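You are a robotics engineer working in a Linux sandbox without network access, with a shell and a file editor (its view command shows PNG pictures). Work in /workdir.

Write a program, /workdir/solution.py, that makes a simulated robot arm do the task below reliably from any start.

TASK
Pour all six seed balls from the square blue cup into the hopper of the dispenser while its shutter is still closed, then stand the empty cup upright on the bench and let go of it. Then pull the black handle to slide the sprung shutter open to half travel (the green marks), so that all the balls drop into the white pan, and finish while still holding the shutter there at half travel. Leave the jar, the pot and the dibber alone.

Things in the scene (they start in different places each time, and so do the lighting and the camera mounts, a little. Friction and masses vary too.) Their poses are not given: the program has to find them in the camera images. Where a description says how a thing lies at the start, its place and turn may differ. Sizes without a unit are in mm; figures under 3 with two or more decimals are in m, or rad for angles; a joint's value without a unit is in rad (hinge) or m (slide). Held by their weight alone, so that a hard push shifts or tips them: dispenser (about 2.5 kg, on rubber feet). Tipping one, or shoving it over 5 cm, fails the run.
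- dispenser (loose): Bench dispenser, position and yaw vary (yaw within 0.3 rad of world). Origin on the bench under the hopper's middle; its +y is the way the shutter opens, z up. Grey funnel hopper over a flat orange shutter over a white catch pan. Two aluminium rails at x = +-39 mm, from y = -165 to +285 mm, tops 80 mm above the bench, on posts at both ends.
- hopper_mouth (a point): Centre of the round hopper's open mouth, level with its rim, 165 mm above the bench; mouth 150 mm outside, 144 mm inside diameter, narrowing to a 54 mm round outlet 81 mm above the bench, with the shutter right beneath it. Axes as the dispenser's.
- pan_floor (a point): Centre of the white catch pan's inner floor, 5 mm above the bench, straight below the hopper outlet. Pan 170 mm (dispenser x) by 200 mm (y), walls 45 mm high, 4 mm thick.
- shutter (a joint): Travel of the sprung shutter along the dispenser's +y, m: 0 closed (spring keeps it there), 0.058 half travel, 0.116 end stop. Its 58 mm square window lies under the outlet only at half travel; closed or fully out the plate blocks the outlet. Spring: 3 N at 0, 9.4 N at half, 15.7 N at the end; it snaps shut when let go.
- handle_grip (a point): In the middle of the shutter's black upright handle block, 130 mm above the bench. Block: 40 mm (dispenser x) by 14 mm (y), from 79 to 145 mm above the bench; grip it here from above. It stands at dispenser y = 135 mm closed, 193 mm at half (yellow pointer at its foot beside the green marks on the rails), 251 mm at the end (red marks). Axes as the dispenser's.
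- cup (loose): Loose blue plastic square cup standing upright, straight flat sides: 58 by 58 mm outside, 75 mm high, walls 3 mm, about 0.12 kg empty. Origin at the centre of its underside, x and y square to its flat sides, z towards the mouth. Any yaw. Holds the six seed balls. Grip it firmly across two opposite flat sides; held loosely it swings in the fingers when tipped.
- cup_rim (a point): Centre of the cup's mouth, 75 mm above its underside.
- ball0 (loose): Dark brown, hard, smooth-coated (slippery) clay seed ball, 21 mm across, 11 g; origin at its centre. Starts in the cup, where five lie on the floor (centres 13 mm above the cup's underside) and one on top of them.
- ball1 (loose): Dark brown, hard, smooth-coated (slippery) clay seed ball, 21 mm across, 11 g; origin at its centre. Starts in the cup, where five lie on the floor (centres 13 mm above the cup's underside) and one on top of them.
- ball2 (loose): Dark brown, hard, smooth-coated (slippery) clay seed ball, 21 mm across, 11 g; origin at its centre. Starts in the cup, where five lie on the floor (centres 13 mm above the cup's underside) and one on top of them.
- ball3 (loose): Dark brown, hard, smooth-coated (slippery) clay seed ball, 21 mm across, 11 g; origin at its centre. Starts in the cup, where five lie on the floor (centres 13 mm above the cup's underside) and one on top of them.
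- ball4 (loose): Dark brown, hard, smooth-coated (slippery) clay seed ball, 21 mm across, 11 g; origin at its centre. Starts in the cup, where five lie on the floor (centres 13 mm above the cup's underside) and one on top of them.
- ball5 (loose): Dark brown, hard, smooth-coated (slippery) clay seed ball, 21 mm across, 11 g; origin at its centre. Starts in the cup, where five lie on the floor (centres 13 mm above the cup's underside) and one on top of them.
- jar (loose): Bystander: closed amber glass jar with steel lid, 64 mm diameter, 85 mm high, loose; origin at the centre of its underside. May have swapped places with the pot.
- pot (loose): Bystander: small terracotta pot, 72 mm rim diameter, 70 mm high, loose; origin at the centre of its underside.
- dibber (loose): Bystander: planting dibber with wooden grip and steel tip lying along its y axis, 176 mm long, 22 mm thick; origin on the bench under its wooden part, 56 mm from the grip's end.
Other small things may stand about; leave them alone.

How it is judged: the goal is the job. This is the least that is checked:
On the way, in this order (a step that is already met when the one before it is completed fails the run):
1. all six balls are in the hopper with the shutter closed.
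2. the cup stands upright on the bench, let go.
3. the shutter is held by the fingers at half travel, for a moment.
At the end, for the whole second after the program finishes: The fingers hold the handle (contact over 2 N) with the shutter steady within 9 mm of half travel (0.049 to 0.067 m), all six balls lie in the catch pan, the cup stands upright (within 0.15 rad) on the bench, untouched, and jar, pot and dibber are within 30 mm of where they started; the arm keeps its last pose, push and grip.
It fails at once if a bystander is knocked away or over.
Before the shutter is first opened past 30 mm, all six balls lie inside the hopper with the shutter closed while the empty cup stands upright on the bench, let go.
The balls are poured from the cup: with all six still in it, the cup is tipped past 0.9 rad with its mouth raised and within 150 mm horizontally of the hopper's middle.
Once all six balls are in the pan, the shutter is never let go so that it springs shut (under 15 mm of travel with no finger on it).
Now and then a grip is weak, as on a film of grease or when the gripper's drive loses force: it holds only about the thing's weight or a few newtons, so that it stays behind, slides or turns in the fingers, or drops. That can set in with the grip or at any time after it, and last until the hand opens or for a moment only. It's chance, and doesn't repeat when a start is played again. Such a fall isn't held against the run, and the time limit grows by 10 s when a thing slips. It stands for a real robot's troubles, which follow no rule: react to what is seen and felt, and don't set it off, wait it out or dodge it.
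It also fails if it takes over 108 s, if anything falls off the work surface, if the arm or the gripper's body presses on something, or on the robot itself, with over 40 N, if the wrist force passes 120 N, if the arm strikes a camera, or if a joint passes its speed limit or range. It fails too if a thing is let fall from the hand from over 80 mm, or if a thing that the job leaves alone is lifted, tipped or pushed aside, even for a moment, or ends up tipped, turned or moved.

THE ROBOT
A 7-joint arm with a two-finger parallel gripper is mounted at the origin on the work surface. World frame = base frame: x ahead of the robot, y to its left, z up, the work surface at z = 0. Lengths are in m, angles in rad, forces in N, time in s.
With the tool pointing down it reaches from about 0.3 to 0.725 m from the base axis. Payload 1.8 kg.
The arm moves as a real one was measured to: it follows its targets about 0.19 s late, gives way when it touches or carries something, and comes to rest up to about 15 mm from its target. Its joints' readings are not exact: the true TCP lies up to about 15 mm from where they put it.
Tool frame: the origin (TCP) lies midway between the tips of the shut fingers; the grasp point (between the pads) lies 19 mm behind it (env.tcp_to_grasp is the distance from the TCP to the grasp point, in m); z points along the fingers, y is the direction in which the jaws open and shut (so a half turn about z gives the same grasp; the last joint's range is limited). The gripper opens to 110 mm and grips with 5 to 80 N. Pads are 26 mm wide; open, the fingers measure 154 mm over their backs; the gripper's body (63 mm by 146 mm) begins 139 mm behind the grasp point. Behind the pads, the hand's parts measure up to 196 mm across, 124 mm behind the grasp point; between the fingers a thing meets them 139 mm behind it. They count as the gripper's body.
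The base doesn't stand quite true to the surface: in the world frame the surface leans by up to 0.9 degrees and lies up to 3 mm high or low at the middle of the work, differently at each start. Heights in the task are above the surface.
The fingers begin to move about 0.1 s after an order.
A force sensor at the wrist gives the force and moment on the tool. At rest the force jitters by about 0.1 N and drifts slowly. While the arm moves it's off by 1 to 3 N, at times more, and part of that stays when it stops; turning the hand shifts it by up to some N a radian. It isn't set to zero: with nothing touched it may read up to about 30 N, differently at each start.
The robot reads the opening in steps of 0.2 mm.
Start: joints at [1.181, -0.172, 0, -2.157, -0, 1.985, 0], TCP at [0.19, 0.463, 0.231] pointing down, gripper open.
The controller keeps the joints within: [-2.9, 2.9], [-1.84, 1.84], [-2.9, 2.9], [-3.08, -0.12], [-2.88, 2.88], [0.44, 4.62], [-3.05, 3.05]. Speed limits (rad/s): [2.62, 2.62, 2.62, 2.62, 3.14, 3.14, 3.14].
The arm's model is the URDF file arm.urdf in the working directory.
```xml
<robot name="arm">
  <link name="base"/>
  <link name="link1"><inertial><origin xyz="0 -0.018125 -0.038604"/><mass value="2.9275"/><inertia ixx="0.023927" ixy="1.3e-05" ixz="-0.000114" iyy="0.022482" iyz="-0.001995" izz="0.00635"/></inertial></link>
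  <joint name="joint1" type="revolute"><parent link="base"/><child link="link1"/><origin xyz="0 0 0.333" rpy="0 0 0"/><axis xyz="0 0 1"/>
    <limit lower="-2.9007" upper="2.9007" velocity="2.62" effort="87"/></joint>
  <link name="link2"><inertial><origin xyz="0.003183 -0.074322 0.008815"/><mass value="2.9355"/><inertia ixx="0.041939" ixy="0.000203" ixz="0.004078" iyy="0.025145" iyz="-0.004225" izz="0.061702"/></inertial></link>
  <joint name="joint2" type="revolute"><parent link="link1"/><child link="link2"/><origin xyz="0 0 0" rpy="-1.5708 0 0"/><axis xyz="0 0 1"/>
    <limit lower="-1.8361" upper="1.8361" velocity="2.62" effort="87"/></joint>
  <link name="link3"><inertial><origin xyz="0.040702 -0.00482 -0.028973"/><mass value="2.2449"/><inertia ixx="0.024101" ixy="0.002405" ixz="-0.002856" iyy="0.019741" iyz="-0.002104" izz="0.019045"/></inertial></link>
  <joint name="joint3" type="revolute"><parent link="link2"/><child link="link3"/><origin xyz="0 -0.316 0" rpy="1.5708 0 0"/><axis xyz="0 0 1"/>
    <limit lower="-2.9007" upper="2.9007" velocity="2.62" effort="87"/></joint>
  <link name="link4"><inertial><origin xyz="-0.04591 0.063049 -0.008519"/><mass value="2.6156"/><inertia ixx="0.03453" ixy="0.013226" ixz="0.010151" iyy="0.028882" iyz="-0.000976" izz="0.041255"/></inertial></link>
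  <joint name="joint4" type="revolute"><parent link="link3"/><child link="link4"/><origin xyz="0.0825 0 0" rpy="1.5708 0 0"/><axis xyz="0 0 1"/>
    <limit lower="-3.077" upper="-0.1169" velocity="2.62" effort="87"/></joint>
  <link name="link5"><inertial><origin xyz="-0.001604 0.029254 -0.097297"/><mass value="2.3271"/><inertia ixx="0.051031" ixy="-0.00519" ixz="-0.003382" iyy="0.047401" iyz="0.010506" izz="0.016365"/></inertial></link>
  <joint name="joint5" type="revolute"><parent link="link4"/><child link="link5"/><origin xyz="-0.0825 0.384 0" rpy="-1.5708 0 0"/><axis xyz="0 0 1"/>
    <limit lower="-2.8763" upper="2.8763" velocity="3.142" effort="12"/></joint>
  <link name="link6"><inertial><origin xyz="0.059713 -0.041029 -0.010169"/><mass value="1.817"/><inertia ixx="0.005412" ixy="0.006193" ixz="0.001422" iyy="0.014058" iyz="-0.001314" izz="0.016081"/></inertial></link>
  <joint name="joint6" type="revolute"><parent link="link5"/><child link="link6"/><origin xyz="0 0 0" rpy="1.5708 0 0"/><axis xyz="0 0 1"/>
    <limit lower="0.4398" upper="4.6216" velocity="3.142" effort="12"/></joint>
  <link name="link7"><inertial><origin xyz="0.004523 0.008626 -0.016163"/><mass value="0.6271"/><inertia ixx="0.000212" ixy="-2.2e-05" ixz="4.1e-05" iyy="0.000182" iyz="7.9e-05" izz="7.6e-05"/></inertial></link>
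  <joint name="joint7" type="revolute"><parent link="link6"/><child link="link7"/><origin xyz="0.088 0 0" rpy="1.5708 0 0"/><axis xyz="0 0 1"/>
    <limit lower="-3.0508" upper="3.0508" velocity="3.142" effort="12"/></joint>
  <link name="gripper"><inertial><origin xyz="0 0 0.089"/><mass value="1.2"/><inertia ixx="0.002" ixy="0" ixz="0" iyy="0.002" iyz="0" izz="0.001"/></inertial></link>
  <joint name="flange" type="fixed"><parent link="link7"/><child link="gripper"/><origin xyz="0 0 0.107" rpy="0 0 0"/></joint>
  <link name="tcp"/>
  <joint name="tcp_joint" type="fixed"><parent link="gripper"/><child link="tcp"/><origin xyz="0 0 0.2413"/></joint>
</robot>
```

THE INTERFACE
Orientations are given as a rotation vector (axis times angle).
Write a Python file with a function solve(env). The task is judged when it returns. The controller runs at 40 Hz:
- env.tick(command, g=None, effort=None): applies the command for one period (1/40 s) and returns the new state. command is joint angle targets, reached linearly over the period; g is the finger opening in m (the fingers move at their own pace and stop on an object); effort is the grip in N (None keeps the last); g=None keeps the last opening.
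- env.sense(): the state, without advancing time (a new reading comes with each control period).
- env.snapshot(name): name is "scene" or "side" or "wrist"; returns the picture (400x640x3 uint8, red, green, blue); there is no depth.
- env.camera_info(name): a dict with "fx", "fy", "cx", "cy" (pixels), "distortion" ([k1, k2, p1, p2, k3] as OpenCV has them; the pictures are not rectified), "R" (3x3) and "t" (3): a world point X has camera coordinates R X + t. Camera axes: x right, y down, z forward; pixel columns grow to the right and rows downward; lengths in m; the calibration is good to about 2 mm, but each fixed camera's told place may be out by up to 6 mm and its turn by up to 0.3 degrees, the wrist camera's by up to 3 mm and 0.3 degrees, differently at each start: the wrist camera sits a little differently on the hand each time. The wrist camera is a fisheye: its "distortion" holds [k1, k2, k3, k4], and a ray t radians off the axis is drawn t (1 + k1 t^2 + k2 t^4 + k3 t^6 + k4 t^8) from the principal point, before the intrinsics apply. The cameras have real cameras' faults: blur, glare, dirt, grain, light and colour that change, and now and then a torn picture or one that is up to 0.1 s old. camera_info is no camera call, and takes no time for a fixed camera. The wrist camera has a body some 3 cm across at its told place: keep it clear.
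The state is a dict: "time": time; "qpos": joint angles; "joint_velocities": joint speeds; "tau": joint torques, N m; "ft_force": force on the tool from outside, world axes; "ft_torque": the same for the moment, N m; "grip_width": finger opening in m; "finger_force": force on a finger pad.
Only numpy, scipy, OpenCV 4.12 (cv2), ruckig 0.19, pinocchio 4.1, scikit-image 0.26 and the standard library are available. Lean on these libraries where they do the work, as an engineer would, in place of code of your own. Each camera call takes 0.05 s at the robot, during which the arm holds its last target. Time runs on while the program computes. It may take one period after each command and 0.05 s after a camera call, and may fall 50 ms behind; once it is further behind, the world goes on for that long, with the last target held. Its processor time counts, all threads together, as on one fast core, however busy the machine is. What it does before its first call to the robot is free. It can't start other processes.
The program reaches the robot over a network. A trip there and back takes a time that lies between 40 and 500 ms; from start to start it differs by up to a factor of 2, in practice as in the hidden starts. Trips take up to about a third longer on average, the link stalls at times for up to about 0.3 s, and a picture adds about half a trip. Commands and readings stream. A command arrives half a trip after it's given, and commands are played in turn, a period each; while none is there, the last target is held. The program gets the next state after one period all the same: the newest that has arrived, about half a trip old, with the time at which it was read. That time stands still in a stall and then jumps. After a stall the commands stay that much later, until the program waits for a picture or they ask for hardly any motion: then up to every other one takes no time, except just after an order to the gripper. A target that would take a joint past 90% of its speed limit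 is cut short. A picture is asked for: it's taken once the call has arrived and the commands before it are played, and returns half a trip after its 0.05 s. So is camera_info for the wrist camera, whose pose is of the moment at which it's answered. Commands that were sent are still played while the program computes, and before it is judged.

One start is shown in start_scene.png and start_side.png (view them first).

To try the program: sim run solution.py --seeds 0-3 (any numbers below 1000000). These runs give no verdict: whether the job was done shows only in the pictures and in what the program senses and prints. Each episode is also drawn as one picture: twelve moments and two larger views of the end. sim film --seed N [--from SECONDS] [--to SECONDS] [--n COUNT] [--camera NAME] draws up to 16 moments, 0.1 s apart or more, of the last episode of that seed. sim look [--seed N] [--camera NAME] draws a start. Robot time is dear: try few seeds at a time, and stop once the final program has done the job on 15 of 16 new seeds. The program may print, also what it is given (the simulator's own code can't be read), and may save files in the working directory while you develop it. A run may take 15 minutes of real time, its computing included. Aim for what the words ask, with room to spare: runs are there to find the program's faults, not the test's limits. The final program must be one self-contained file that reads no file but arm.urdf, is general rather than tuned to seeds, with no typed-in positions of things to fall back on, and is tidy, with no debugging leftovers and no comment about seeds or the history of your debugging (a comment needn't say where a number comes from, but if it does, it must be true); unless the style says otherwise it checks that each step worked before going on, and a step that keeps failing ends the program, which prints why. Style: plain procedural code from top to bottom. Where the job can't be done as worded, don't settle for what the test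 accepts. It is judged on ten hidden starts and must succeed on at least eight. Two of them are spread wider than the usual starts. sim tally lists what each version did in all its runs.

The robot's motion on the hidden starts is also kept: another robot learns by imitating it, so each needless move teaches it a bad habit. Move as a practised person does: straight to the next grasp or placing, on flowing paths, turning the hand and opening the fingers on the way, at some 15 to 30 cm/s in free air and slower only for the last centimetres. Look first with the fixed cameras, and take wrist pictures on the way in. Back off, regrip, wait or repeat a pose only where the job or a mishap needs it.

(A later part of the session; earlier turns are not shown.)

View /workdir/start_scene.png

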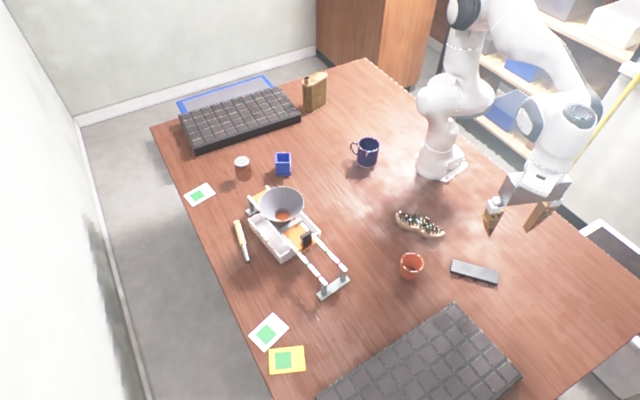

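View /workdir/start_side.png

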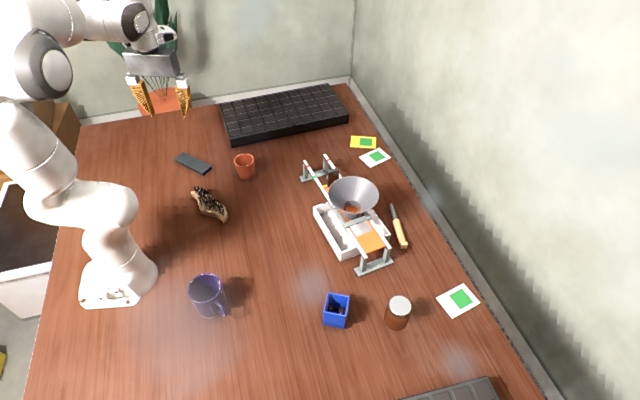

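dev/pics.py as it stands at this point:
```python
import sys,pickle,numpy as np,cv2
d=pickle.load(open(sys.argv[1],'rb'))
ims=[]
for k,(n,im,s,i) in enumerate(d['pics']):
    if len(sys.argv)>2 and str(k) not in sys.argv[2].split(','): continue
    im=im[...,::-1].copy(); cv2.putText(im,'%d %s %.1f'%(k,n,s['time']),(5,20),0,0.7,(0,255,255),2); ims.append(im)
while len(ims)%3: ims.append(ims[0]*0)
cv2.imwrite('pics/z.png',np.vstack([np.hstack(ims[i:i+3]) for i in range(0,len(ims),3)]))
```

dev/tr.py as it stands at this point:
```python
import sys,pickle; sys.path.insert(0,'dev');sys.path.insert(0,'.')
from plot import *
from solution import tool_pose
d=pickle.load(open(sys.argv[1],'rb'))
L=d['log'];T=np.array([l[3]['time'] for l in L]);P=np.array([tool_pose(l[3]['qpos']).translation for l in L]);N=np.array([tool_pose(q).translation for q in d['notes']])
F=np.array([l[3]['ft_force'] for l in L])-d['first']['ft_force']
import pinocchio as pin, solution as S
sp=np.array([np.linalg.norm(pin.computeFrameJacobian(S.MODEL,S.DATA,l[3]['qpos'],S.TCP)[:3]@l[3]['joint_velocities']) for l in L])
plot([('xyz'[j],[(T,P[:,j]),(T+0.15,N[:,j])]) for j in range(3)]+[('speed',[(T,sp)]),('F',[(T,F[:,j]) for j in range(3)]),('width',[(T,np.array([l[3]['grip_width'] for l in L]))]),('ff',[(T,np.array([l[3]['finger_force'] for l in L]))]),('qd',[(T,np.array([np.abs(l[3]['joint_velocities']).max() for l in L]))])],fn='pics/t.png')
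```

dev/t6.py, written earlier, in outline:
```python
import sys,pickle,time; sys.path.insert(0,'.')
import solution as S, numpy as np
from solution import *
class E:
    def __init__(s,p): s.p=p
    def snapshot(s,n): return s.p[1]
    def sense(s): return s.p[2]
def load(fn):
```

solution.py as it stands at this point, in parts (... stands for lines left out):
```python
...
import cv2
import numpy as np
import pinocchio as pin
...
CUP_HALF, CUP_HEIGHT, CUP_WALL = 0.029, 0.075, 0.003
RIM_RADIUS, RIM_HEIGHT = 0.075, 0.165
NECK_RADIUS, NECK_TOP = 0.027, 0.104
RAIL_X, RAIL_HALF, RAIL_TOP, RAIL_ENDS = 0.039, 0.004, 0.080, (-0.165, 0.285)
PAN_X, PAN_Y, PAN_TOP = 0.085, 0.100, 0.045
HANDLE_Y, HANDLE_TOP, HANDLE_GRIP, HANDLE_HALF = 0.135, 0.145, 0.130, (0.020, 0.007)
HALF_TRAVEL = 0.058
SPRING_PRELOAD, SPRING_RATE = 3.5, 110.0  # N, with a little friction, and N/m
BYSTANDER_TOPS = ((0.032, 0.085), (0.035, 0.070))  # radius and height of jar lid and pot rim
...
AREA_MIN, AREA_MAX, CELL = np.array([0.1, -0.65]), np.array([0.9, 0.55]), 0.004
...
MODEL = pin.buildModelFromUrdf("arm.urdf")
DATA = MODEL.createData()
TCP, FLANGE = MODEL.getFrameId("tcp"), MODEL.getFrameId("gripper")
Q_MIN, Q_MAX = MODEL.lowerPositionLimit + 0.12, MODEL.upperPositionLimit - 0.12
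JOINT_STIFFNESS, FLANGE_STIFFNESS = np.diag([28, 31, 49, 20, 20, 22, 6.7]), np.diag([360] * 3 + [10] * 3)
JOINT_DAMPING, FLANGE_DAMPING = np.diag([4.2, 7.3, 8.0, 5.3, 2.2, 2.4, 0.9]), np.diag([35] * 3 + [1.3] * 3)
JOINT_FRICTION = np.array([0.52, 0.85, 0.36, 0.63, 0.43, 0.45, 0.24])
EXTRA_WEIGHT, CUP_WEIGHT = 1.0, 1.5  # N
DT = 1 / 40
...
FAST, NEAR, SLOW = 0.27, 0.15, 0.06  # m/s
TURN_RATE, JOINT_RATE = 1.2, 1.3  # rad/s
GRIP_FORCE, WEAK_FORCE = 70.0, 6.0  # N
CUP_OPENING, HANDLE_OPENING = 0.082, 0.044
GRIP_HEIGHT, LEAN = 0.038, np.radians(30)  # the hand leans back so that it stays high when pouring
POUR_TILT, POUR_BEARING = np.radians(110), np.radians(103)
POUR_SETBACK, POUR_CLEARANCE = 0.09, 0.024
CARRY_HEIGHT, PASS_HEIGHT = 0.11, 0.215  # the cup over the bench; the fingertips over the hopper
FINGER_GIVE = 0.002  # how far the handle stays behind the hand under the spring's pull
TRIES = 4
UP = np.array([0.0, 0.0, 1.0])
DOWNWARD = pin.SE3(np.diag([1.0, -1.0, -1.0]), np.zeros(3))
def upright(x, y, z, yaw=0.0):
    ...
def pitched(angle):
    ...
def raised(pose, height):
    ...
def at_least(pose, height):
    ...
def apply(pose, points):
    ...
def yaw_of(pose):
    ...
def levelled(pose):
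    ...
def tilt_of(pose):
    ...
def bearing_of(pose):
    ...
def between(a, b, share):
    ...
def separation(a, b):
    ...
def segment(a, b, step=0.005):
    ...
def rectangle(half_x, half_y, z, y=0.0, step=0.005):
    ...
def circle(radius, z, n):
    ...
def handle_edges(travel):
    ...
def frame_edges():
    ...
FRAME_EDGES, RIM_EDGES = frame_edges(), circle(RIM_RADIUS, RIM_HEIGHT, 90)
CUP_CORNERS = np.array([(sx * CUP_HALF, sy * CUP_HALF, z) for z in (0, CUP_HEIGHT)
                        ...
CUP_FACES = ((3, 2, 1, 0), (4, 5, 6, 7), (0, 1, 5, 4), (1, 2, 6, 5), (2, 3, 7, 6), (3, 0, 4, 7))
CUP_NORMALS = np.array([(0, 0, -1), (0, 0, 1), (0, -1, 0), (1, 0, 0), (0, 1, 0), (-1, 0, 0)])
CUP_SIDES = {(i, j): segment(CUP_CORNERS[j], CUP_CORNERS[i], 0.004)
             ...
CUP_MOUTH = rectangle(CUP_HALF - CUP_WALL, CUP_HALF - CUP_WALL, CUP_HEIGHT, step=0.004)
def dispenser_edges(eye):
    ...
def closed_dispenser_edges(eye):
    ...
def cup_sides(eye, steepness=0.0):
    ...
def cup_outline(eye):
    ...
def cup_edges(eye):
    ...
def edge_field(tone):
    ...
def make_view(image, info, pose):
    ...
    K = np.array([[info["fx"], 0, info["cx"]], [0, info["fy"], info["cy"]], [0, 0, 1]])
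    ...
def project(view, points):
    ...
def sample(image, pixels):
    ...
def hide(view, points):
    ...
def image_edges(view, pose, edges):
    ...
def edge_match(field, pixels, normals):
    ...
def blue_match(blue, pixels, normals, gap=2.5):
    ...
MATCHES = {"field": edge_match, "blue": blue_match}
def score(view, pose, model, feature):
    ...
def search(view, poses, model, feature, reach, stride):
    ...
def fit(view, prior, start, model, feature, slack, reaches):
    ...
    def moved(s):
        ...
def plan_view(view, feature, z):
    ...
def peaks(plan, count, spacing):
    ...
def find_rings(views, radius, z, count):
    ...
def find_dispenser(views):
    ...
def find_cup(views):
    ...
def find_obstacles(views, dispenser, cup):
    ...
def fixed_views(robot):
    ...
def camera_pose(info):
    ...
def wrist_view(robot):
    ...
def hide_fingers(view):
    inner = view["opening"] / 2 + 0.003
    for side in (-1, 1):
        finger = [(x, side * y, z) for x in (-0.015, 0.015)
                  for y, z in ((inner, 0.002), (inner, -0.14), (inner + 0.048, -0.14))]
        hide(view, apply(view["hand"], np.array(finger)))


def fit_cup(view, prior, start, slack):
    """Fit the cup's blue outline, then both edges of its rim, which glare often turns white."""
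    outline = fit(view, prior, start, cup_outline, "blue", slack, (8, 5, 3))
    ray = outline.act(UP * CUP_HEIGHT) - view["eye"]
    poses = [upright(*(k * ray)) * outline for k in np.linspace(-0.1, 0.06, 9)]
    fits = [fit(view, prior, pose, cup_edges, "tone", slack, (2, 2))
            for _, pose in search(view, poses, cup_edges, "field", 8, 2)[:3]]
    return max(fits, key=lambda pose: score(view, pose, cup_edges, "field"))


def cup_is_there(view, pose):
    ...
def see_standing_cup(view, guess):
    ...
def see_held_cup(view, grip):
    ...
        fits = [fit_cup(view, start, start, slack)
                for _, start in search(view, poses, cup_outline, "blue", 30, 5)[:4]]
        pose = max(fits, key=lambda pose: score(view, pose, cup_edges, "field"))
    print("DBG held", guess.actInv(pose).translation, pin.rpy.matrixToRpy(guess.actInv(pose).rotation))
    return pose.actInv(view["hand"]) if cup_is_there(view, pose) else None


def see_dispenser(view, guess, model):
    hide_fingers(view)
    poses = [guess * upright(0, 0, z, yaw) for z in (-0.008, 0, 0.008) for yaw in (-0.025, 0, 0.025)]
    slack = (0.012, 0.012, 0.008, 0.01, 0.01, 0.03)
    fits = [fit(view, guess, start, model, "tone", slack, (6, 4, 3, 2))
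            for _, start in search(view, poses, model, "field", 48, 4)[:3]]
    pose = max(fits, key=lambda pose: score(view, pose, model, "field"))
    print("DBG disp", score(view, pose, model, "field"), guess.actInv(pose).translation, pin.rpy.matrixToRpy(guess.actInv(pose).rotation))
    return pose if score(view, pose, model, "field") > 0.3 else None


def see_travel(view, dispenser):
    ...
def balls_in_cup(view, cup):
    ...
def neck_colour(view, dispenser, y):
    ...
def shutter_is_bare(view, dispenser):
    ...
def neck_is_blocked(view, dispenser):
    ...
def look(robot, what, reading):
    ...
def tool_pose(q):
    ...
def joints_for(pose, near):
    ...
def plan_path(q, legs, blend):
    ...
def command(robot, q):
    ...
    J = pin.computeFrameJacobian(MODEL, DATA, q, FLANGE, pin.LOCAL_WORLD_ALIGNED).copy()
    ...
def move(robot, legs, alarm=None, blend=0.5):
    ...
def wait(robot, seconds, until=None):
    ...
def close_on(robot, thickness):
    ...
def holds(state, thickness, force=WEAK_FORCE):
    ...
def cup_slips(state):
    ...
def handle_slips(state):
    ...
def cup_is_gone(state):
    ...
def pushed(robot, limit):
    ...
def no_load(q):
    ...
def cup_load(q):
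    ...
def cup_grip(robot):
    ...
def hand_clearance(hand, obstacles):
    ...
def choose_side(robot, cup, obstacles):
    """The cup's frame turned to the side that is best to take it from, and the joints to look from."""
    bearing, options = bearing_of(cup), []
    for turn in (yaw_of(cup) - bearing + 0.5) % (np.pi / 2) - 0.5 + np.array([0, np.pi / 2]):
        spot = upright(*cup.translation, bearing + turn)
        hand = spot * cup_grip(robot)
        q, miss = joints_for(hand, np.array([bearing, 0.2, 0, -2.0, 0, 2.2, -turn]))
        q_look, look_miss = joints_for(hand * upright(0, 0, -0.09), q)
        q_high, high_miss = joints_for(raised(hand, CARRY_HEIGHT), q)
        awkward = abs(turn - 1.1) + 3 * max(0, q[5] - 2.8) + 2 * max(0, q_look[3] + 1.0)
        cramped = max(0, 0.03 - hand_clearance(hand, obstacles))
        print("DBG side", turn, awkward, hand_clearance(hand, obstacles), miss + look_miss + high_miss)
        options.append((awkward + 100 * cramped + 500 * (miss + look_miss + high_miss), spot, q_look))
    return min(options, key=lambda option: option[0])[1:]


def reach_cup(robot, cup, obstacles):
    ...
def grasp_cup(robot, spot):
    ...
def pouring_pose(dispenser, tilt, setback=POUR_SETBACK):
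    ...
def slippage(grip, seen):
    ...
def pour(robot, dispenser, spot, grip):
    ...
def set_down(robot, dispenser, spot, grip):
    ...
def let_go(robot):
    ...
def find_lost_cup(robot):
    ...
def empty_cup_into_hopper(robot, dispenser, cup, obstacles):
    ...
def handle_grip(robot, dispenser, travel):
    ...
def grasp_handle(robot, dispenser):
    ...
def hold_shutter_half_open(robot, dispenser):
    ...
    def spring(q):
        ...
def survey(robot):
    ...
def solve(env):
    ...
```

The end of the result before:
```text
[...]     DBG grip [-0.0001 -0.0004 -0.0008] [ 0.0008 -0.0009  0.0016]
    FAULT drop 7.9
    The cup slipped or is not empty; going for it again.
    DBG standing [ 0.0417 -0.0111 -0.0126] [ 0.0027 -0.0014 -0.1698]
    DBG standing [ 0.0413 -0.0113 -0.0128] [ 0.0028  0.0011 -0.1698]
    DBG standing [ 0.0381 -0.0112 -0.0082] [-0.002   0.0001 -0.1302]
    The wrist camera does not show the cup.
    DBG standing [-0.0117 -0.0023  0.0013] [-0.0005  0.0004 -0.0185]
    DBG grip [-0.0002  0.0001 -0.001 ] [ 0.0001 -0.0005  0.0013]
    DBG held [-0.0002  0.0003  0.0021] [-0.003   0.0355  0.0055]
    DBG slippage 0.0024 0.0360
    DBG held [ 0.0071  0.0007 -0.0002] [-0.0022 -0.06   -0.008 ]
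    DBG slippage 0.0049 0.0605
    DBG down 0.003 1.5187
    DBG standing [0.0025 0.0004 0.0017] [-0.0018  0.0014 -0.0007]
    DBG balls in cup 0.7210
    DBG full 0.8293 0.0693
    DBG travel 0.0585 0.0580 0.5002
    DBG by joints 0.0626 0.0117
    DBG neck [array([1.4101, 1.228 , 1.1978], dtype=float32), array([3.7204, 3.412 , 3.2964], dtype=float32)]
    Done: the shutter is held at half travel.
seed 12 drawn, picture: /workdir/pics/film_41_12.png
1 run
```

```bash
cd /workdir; python dev/pics.py data/fstay_8.pkl 2,3,4,5,6,7; python dev/tr.py data/fhandle_10.pkl;  cat > dev/t10.py <<'E'
import sys; sys.path.insert(0,'dev')
from t6 import *
d,W,F=load('data/fstay_8.pkl');c=find_cup(F);D=find_dispenser(F)
spot=choose_side({'env':E},c,find_obstacles(F,D,c))[0]
for k in (0,1,4,5):
    p=see_standing_cup(W[k],spot)
    if k<2: spot=p
E
python dev/t10.py | grep -E "standing|there"
```

View /workdir/pics/z.png

View /workdir/pics/film_41_12.png

View /workdir/pics/t.png

```text
DBG standing [-0.008  0.007 -0.001] [0.    0.002 0.075]
DBG cup there 0.2863389551639557 0.8967603853870244
DBG standing [ 0.006 -0.003  0.006] [ 0.001  0.001 -0.001]
DBG cup there 0.25331297516822815 0.9578854097172743
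DBG standing [ 0.001 -0.007 -0.001] [ 0.003  0.    -0.   ]
DBG cup there 0.15199121832847595 0.6629537653164669
DBG standing [ 0.001 -0.008 -0.001] [0.003 0.    0.003]
DBG cup there 0.14260609447956085 0.6978176535312494
```

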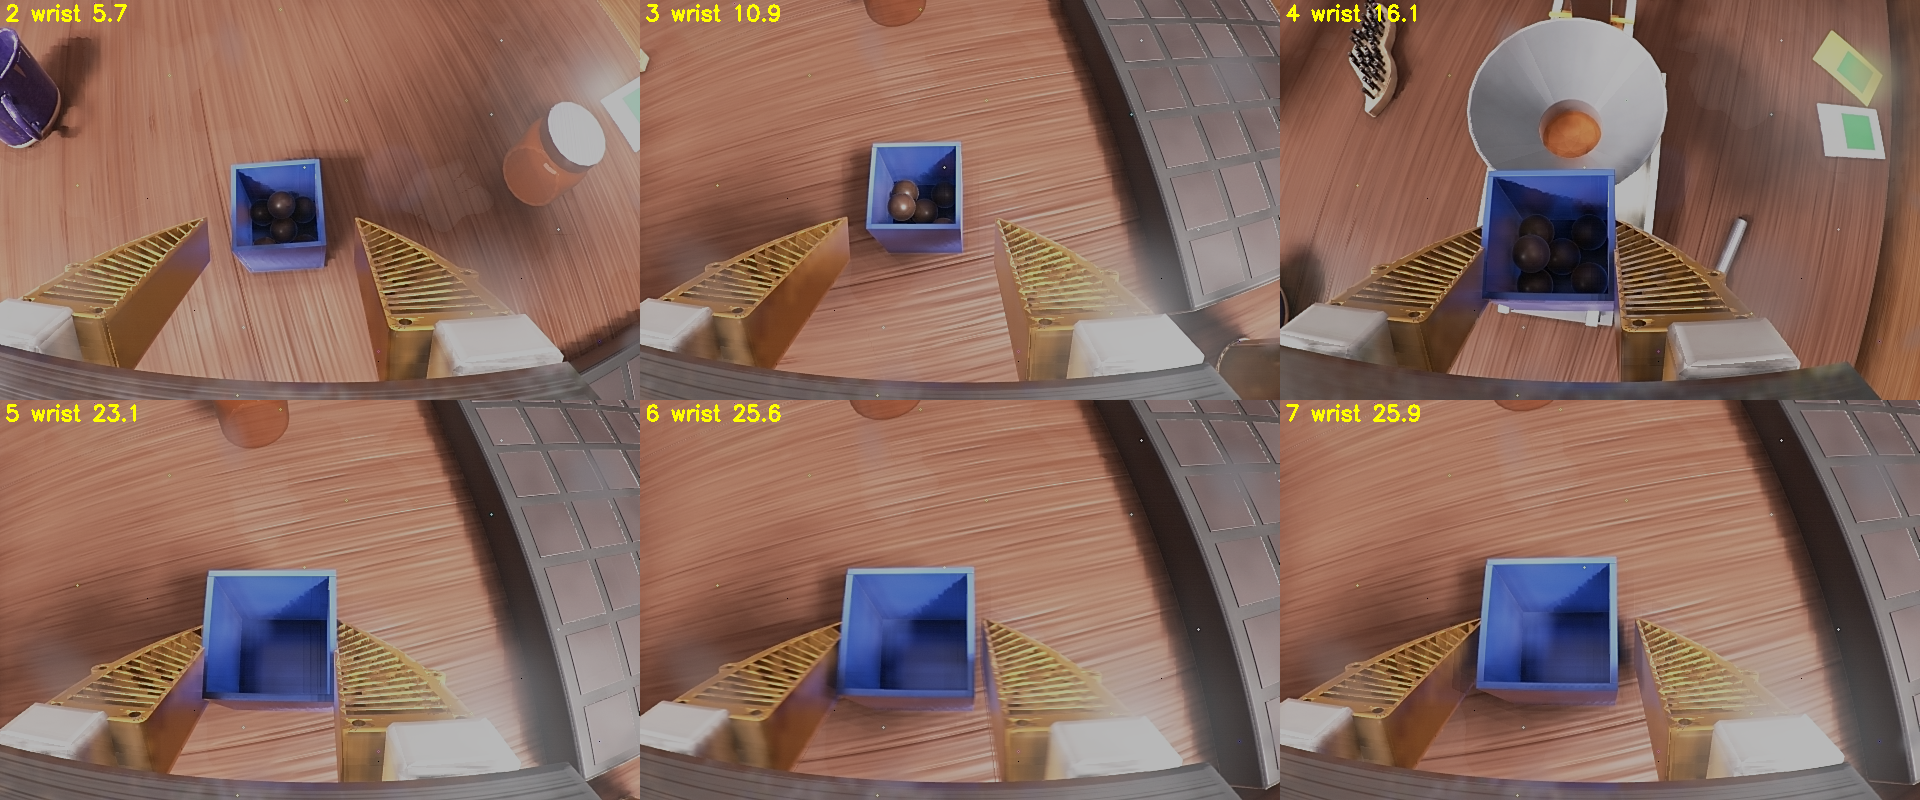

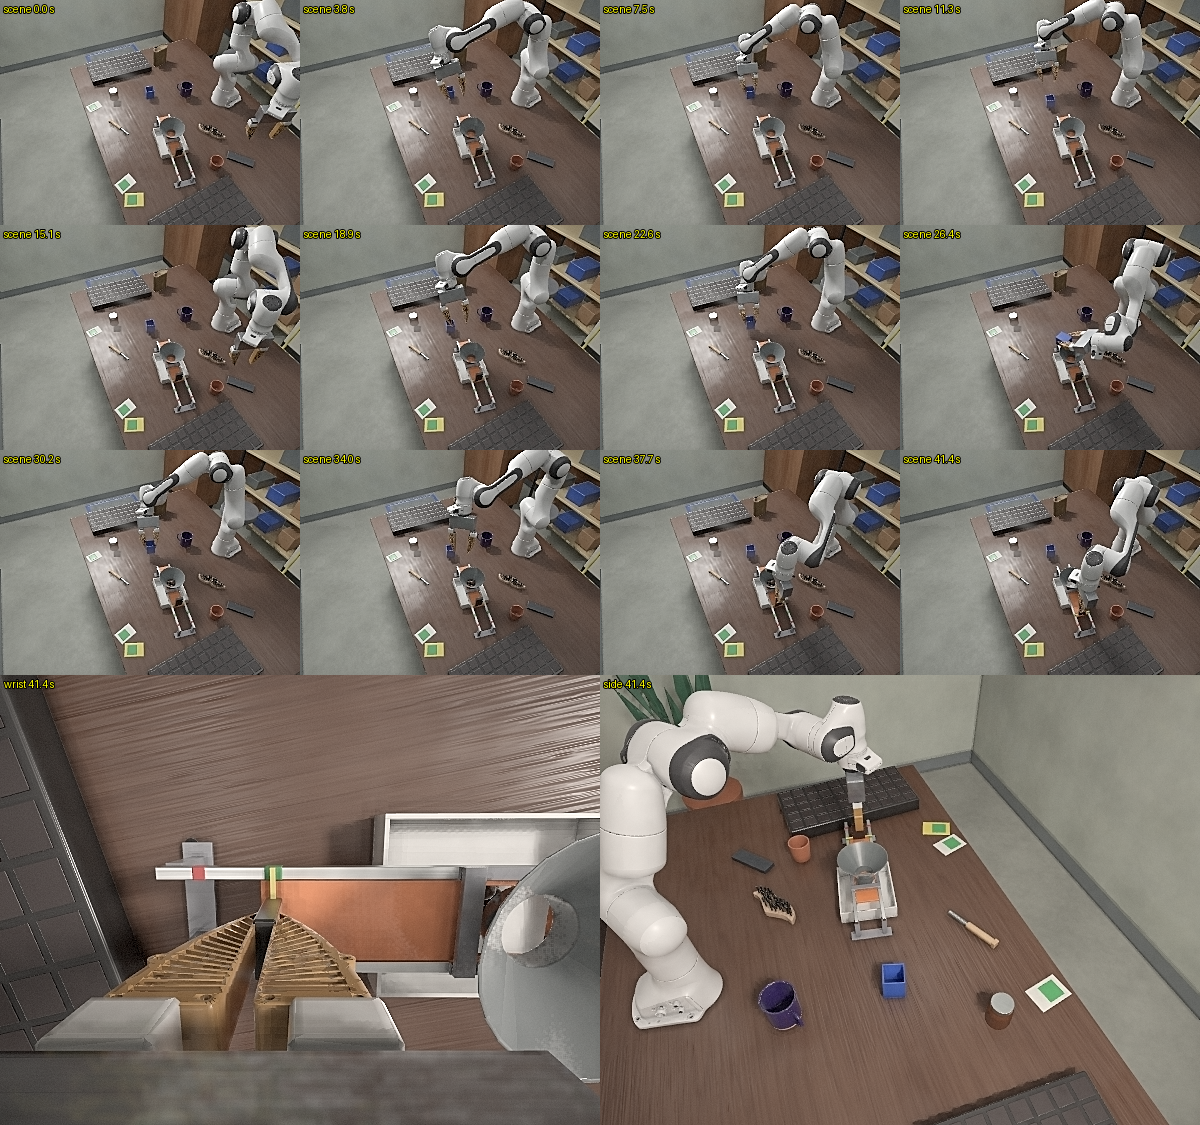

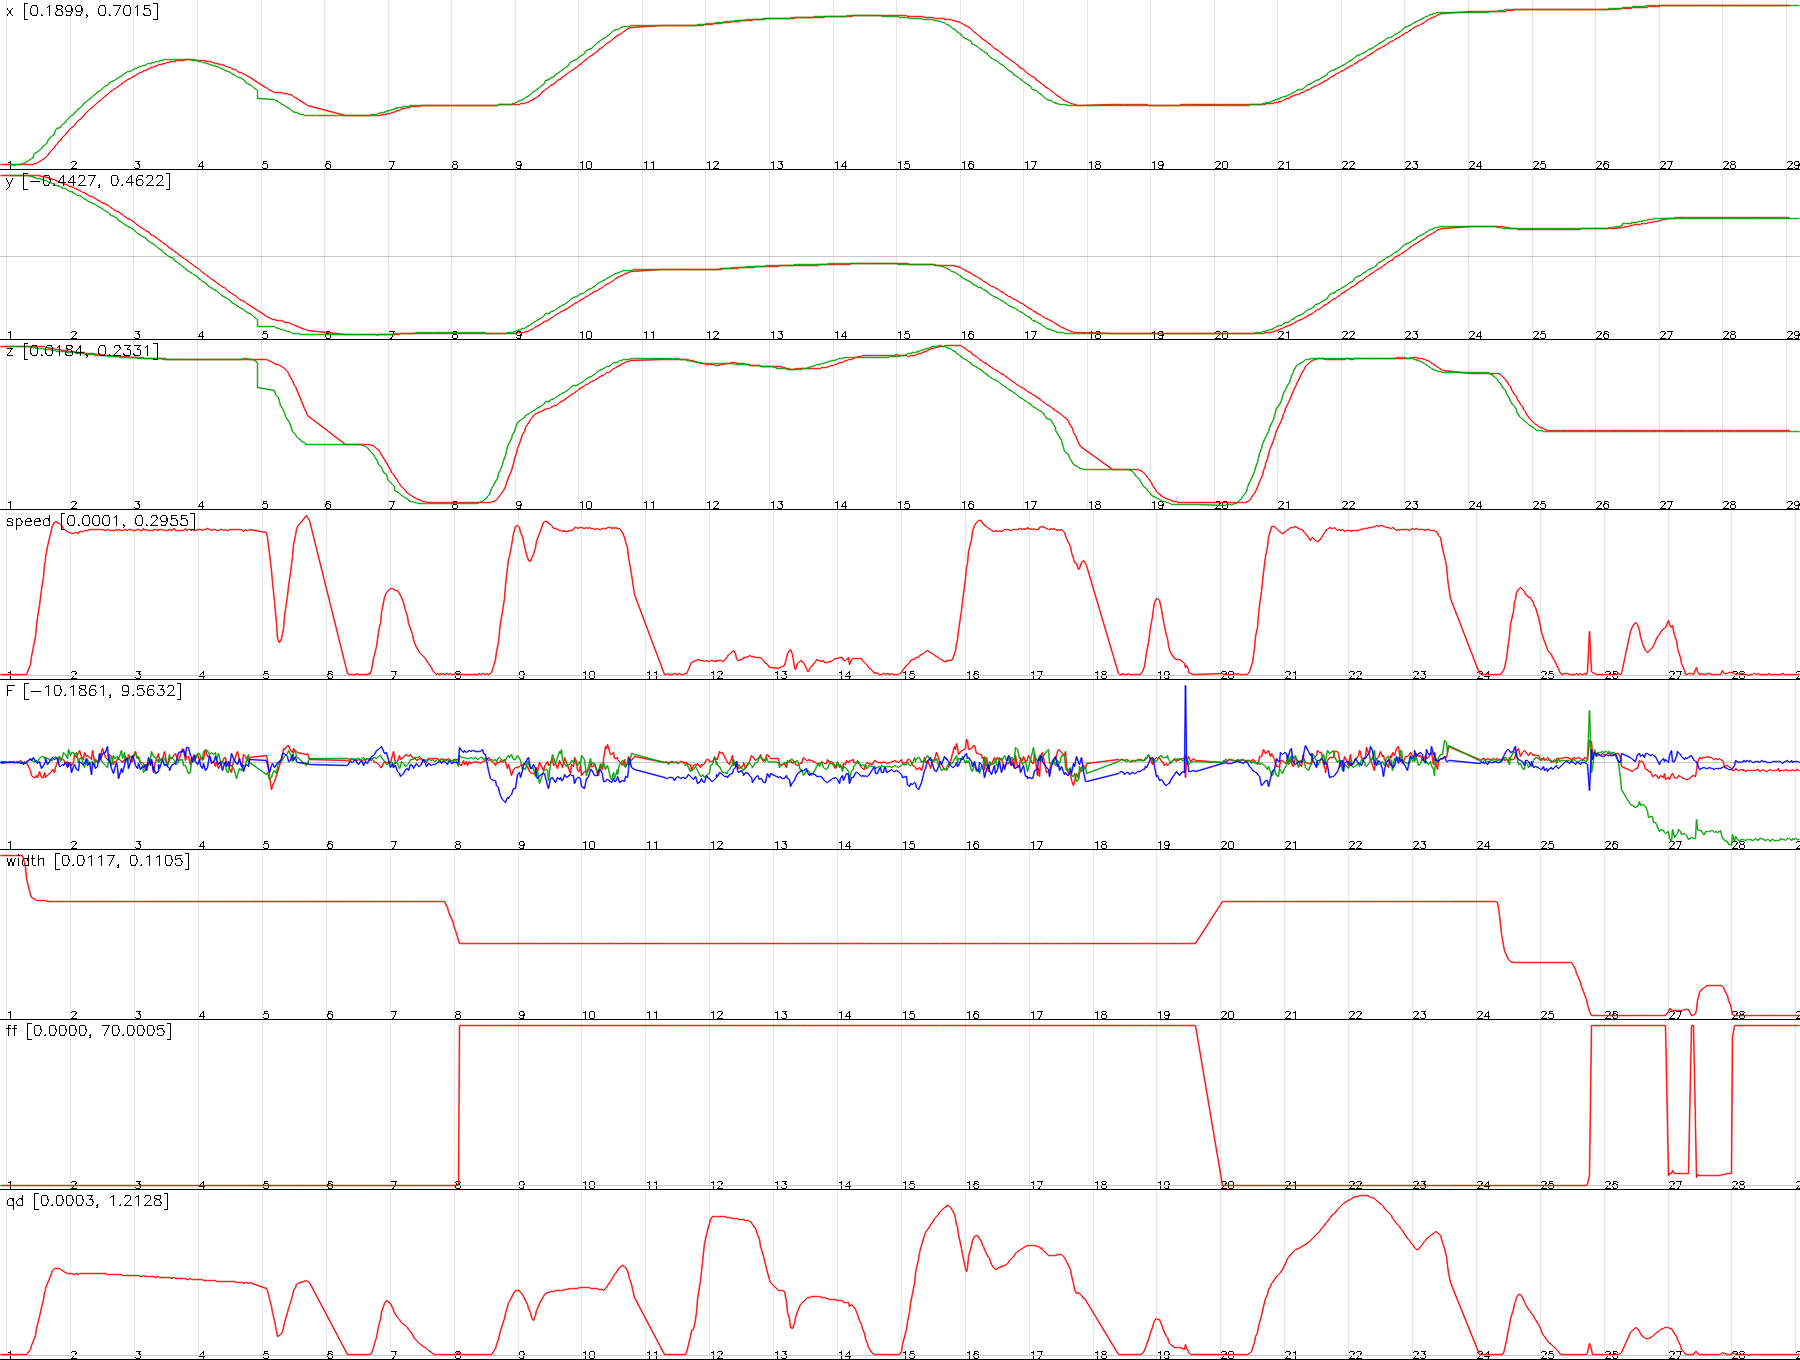

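```bash
cd /workdir; cat > dev/t11.py <<'E'
import sys; sys.path.insert(0,'dev')
from t6 import *
import io,contextlib,time
rng=np.random.default_rng(0); tiles=[]
def wide(v,p):
    _,px,n=image_edges(v,p,cup_outline(p.actInv(v['eye'])));return blue_match(v['blue'],px,n,10)
for fn in sys.argv[1:]:
    d,W,F=load(fn); G=cup_grip({'env':E}); txt=''
    with contextlib.redirect_stdout(io.StringIO()):
        c=find_cup(F);D=find_dispenser(F)
        base=levelled(W[0]['hand']*(G*upright(0,0,-0.09)).inverse())
        rel=[v for v in W if v['opening']>0.06 and v['hand'].translation[2]<0.04][-1]
        for v,g,sp in((W[0],base,1),(rel,levelled(rel['hand']*G.inverse()),0.3)):
            g0=see_standing_cup(v,g) or g; R=[]
            for i in range(8):
                t=time.process_time()
                p=see_standing_cup(v,g0*upright(*rng.uniform(-1,1,3)*[.025,.025,.008]*sp,rng.uniform(-.2,.2)*sp));t=time.process_time()-t
                if p is not None: R.append(np.r_[g0.actInv(p).translation*1000,yaw_of(g0.actInv(p))*57])
            R=np.array(R); txt+=' | %d '%len(R)+str(np.round(np.ptp(R,axis=0),1))+' b %.2f e %.2f'%(wide(v,g0),score(v,g0,cup_edges,'field'))
            tiles.append(tile(v,g0,cup_edges(g0.actInv(v['eye'])),project(v,g0.act(UP*0.06)),60 if sp==1 else 90,2.5 if sp==1 else 2.5*60/90)[:299,:299])
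    print(fn,txt,'%.3f'%t)
while len(tiles)%6: tiles.append(tiles[0]*0)
cv2.imwrite('pics/z.png',np.vstack([np.hstack(tiles[i:i+6]) for i in range(0,len(tiles),6)]))
E
OMP_NUM_THREADS=1 python dev/t11.py data/a_?.pkl data/b_?.pkl data/f*.pkl
```

View /workdir/pics/z.png

```text
data/a_0.pkl  | 8 [0.5 0.2 1.2 0.4] b 0.43 e 0.89 | 8 [0.  0.  0.1 0.1] b 0.54 e 0.90 0.023
data/a_1.pkl  | 8 [0.3 0.1 0.8 0.1] b 0.60 e 0.95 | 8 [0.1 0.1 0.4 0.2] b 0.65 e 0.93 0.028
data/a_2.pkl  | 8 [0.4 0.1 1.3 0.1] b 0.32 e 0.92 | 8 [0.  0.1 0.2 0. ] b 0.41 e 0.95 0.016
data/a_3.pkl  | 6 [26.   2.8 17.2  0.9] b 0.48 e 0.95 | 8 [0.1 0.  0.3 0.1] b 0.80 e 0.91 0.014
data/b_4.pkl  | 8 [0.4 0.3 1.3 0.1] b 0.54 e 0.89 | 8 [0.1 0.1 0.5 0.4] b 0.54 e 0.83 0.027
data/b_5.pkl  | 8 [0.2 0.1 0.6 0.1] b 0.71 e 0.93 | 8 [0.1 0.1 0.2 0.1] b 0.67 e 0.84 0.026
data/b_6.pkl  | 8 [0.2 0.1 0.4 0.1] b 0.34 e 0.81 | 7 [2.9 0.6 2.2 1. ] b 0.28 e 0.17 0.017
data/b_7.pkl  | 8 [0.5 0.1 1.5 0.2] b 0.60 e 0.97 | 8 [ 3.8  2.8 10.   0.3] b 0.63 e 0.95 0.016
data/fdrop_12.pkl  | 8 [0.3 0.1 0.7 0.1] b 0.66 e 0.91 | 8 [0.1 0.1 0.2 0.1] b 0.68 e 0.89 0.031
data/fhandle_10.pkl  | 8 [0.3 0.1 0.7 0.1] b 0.50 e 0.93 | 8 [0.5 0.4 1.5 0.7] b 0.48 e 0.91 0.021
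data/fslide_11.pkl  | 8 [0.2 0.1 0.7 0.1] b 0.64 e 0.89 | 8 [0.1 0.2 0.7 0.1] b 0.73 e 0.83 0.026
data/fstay_8.pkl  | 8 [0.6 0.3 1.4 0.2] b 0.50 e 0.90 | 8 [3.3 1.6 0.9 5.1] b 0.39 e 0.52 0.028
data/ftip_9.pkl  | 8 [0.3 0.1 0.7 0.1] b 0.30 e 0.94 | 8 [3.  0.1 0.5 0.3] b 0.29 e 0.92 0.021
```

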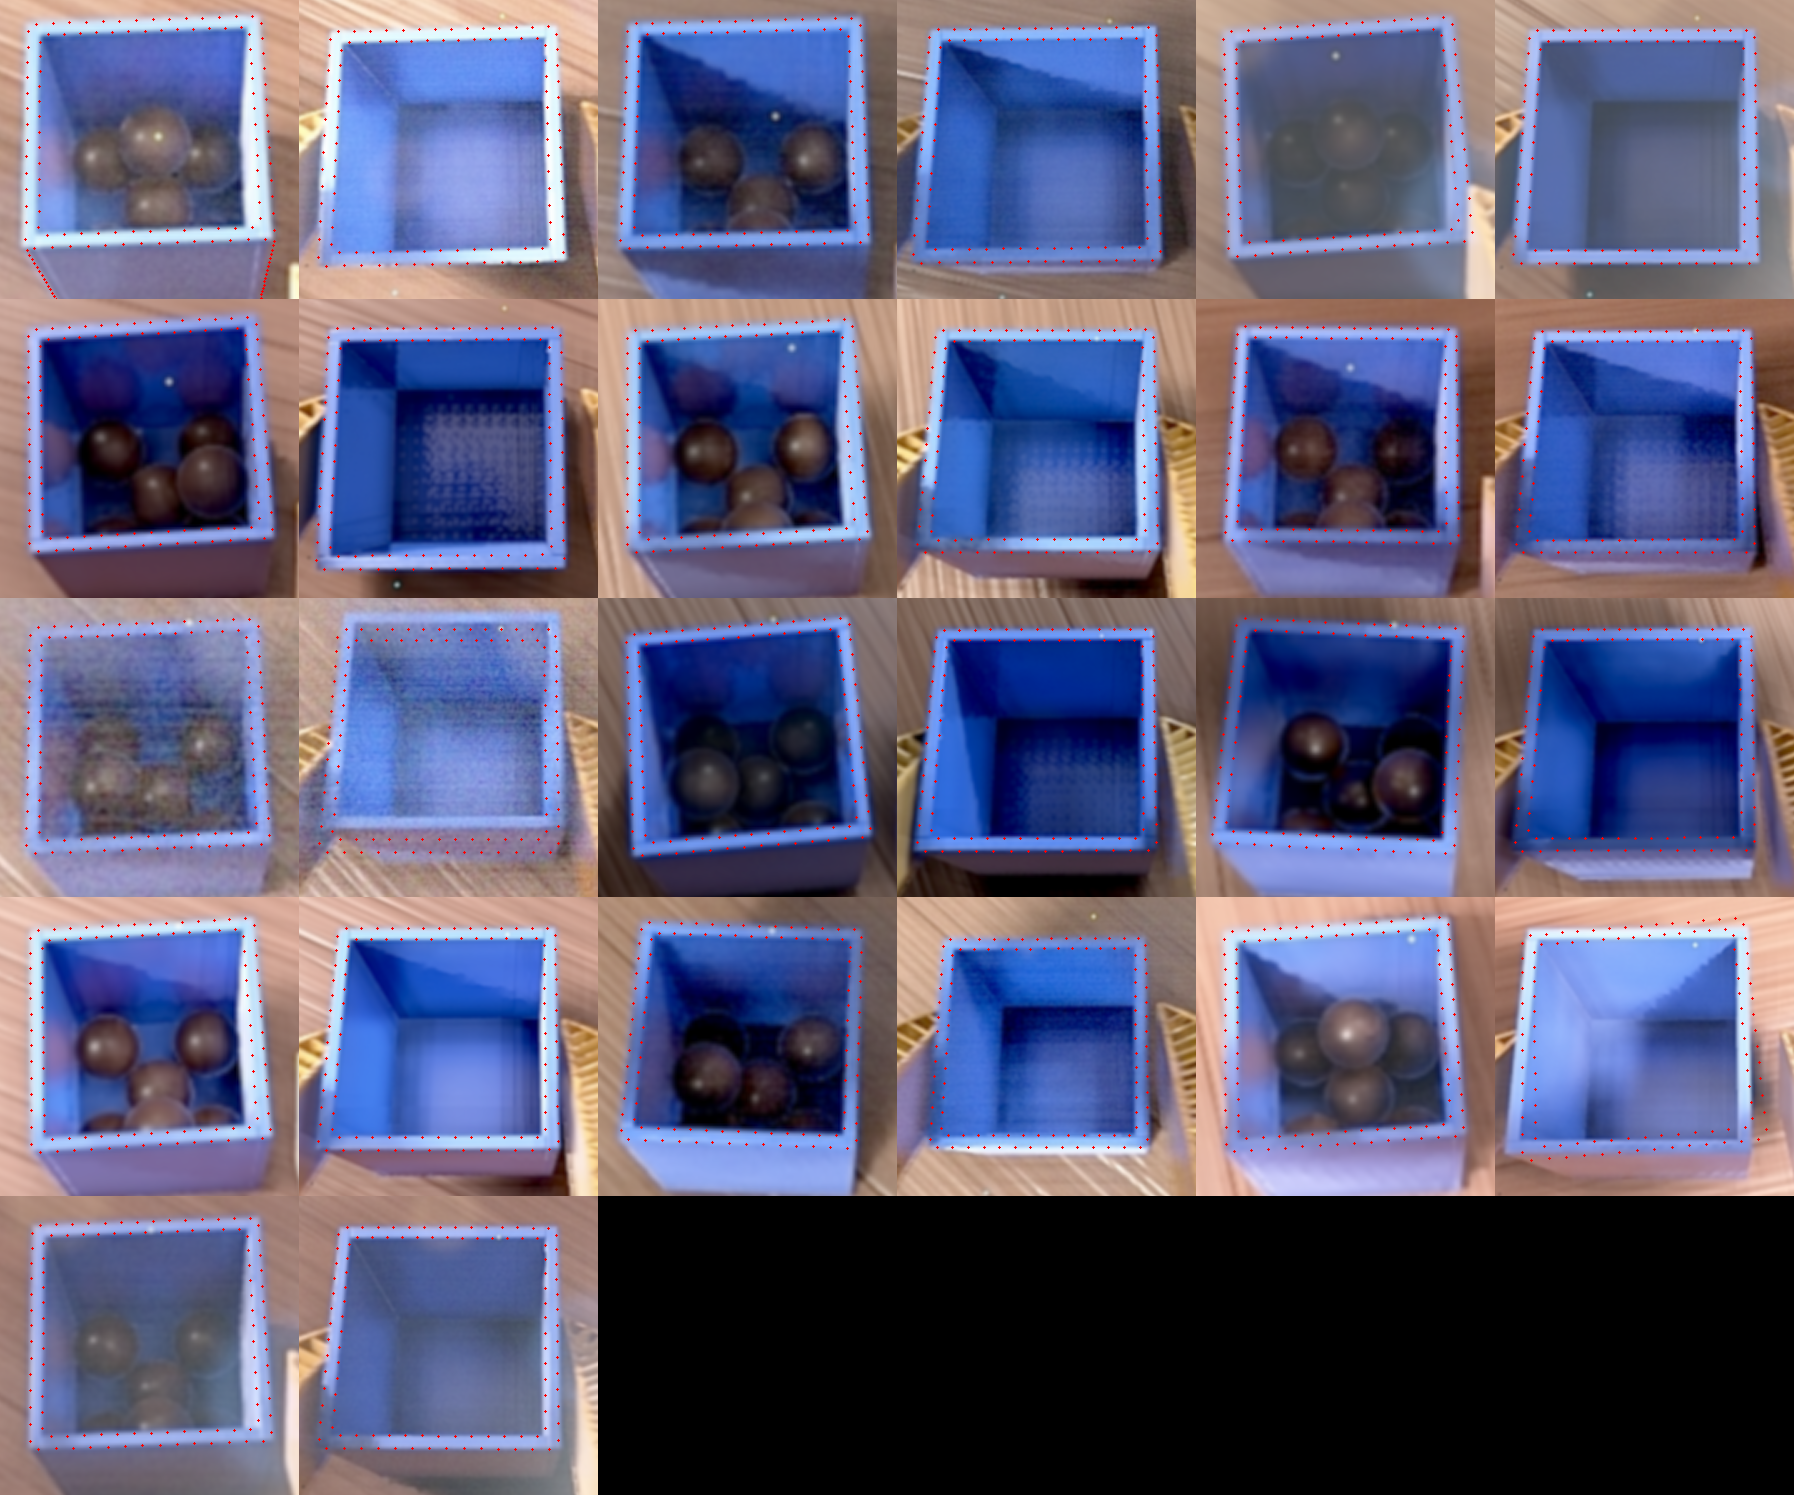

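```bash
cd /workdir; python - <<'E'
s=open('solution.py').read()
def sub(a,b,new):
    global s
    i=s.index(a); j=s.index(b,i+1); s=s[:i]+new+s[j:]
def rep(a,b):
    global s
    assert a in s,a
    s=s.replace(a,b)
sub('def fit_cup','def see_dispenser','''def cup_match(view, pose):
    """How well the cup's edges show at pose; zero unless what they enclose is blue."""
    _, pixels, normals = image_edges(view, pose, cup_outline(pose.actInv(view["eye"])))
    is_blue = len(pixels) >= 12 and blue_match(view["blue"], pixels, normals, gap=10) > 0.12
    return score(view, pose, cup_edges, "field") if is_blue else 0.0


def fit_cup(view, prior, poses, reach, slack):
    """Find the cup by its blue outline or, as its glossy walls can mirror the bench, by its rim.

    Both edges of the rim are then fitted, starting from a range of distances.
    """
    fits = []
    for model, feature, detail in ((cup_outline, "blue", "blue"), (cup_edges, "field", "tone")):
        for _, start in search(view, poses, model, feature, reach, 4)[:2]:
            rough = fit(view, prior, start, model, detail, slack, (7, 4))
            ray = rough.act(UP * CUP_HEIGHT) - view["eye"]
            scaled = [upright(*(k * ray)) * rough for k in np.linspace(-0.1, 0.08, 10)]
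            for _, pose in search(view, scaled, cup_edges, "field", 8, 2)[:3]:
                pose = fit(view, prior, pose, cup_edges, "tone", slack, (3, 2, 2))
                fits.append((cup_match(view, pose), pose))
            match, pose = max(fits, key=lambda item: item[0])
            if match > 0.8:
                return match, pose
    return match, pose


def see_standing_cup(view, guess):
    poses = [guess * upright(0, 0, 0, yaw) for yaw in np.linspace(-0.3, 0.3, 7)]
    match, pose = fit_cup(view, guess, poses, 60, (0.02, 0.02, 0.008, 0.012, 0.012, 0.3))
    print("DBG standing", match, guess.actInv(pose).translation, pin.rpy.matrixToRpy(guess.actInv(pose).rotation))
    return levelled(pose) if match > 0.45 else None


def see_held_cup(view, grip):
    """The hand's pose in the frame of the cup it holds; grip is what that was last known to be."""
    slack = (0.02, 0.004, 0.02, 0.02, 0.3, 0.02)
    guess = view["hand"] * grip.inverse()
    match, pose = fit_cup(view, guess, [guess], 24, slack)
    if match < 0.6:
        pads = guess * upright(0, 0, GRIP_HEIGHT)
        poses = [raised(pads * pitched(turn) * upright(0, 0, -GRIP_HEIGHT), -slide)
                 for turn in np.radians(np.arange(-105, 50, 12)) for slide in (0, 0.015, 0.03)]
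        wide_match, wide_pose = fit_cup(view, guess, poses, 28, slack)
        if wide_match > match + 0.1:
            match, pose = wide_match, wide_pose
    print("DBG held", match, guess.actInv(pose).translation, pin.rpy.matrixToRpy(guess.actInv(pose).rotation))
    return pose.actInv(view["hand"]) if match > 0.45 else None


''')
rep('''        cramped = max(0, 0.03''','''        distance, angle = separation(tool_pose(robot["q"]), hand)
        awkward += angle * (distance < 0.25)
        cramped = max(0, 0.03''')
open('solution.py','w').write(s)
E
sed -i 's/def wide(v,p):/S.print=lambda *a:None\ndef wide(v,p):/' dev/t11.py; OMP_NUM_THREADS=1 python dev/t11.py data/a_?.pkl data/b_?.pkl data/f*.pkl; python dev/t6.py data/a_?.pkl data/b_?.pkl data/fslide_11.pkl | grep held
```

```text
data/a_0.pkl  | 8 [0.1 0.1 0.4 0.1] b 0.44 e 0.89 | 8 [0.  0.  0.1 0. ] b 0.54 e 0.91 0.020
data/a_1.pkl  | 8 [0.3 0.1 0.5 0.1] b 0.60 e 0.96 | 8 [0.1 0.1 0.1 0.1] b 0.66 e 0.93 0.037
data/a_2.pkl  | 8 [0.2 0.  0.5 0.1] b 0.32 e 0.92 | 8 [0.1 0.  0.2 0. ] b 0.41 e 0.95 0.037
data/a_3.pkl  | 8 [0.3 0.2 1.  0.1] b 0.48 e 0.95 | 8 [0.1 0.1 0.1 0. ] b 0.80 e 0.91 0.028
data/b_4.pkl  | 8 [0.3 0.2 0.6 0.1] b 0.55 e 0.89 | 8 [0.1 0.1 0.2 0.1] b 0.54 e 0.83 0.042
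data/b_5.pkl  | 8 [0.2 0.1 0.5 0.1] b 0.71 e 0.93 | 8 [0.1 0.1 0.2 0.1] b 0.67 e 0.84 0.036
data/b_6.pkl  | 8 [0.2 0.1 0.4 0.1] b 0.34 e 0.81 | 8 [0.2 0.1 0.4 0.2] b 0.35 e 0.67 0.101
data/b_7.pkl  | 8 [0.3 0.1 0.7 0.1] b 0.60 e 0.97 | 8 [0.1 0.1 0.3 0.2] b 0.64 e 0.96 0.045
data/fdrop_12.pkl  | 8 [0.3 0.1 0.7 0.1] b 0.66 e 0.91 | 8 [0.1 0.1 0.2 0.1] b 0.68 e 0.88 0.032
data/fhandle_10.pkl  | 8 [0.4 0.1 0.8 0.1] b 0.51 e 0.93 | 8 [0.3 0.2 0.6 0.4] b 0.50 e 0.90 0.022
data/fslide_11.pkl  | 8 [0.2 0.1 0.6 0.1] b 0.64 e 0.89 | 8 [0.1 0.1 0.4 0.2] b 0.73 e 0.84 0.025
data/fstay_8.pkl  | 8 [0.4 0.2 1.  0.1] b 0.50 e 0.89 | 8 [0.2 0.  0.3 0.4] b 0.41 e 0.89 0.043
data/ftip_9.pkl  | 8 [0.3 0.1 0.7 0.1] b 0.30 e 0.94 | 8 [0.1 0.1 0.3 0.2] b 0.29 e 0.92 0.101
DBG held 0.803465347843891 [-0.003 -0.001  0.005] [0.001 0.013 0.003]
DBG held 0.8384041225272356 [ 0.007 -0.     0.002] [-0.001 -0.128 -0.002]
DBG held 0.8897966264006105 [-0.003  0.002  0.004] [-0.008  0.003  0.003]
DBG held 0.8414981892510482 [-0.002  0.002  0.004] [-0.011 -0.003 -0.006]
DBG held 0.8861784287649082 [ 0.    -0.     0.003] [-0.    -0.026 -0.005]
DBG held 0.8702550113751316 [ 0.003 -0.     0.002] [-0.003 -0.062 -0.008]
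DBG held 0.8753928669495278 [0.    0.    0.004] [-0.003 -0.046 -0.008]
DBG held 0.8931576452651059 [0.005 0.    0.003] [-0.004 -0.108 -0.004]
DBG held 0.8307293006361042 [ 0.001 -0.     0.001] [0.    0.021 0.002]
DBG held 0.8405281511986396 [ 0.006  0.    -0.001] [-0.005 -0.032 -0.005]
DBG held 0.9251934609299695 [ 0.    -0.001 -0.   ] [-0.001  0.004  0.001]
DBG held 0.8213720121576172 [-0.001 -0.001  0.   ] [0.001 0.013 0.001]
DBG held 0.7798732468815223 [-0.001 -0.001  0.001] [0.002 0.031 0.003]
DBG held 0.6862606542623785 [ 0.004 -0.001  0.003] [ 0.    -0.026  0.002]
DBG held 0.843193427382156 [ 0.006  0.001 -0.002] [-0.003 -0.043 -0.002]
DBG held 0.9030473309049738 [ 0.005  0.001 -0.002] [-0.005 -0.037 -0.005]
DBG held 0.8164485958314793 [ 0.008 -0.    -0.018] [-0.003 -0.053 -0.004]
DBG held 0.8186781782201434 [ 0.009 -0.    -0.018] [-0.004 -0.067 -0.006]
```

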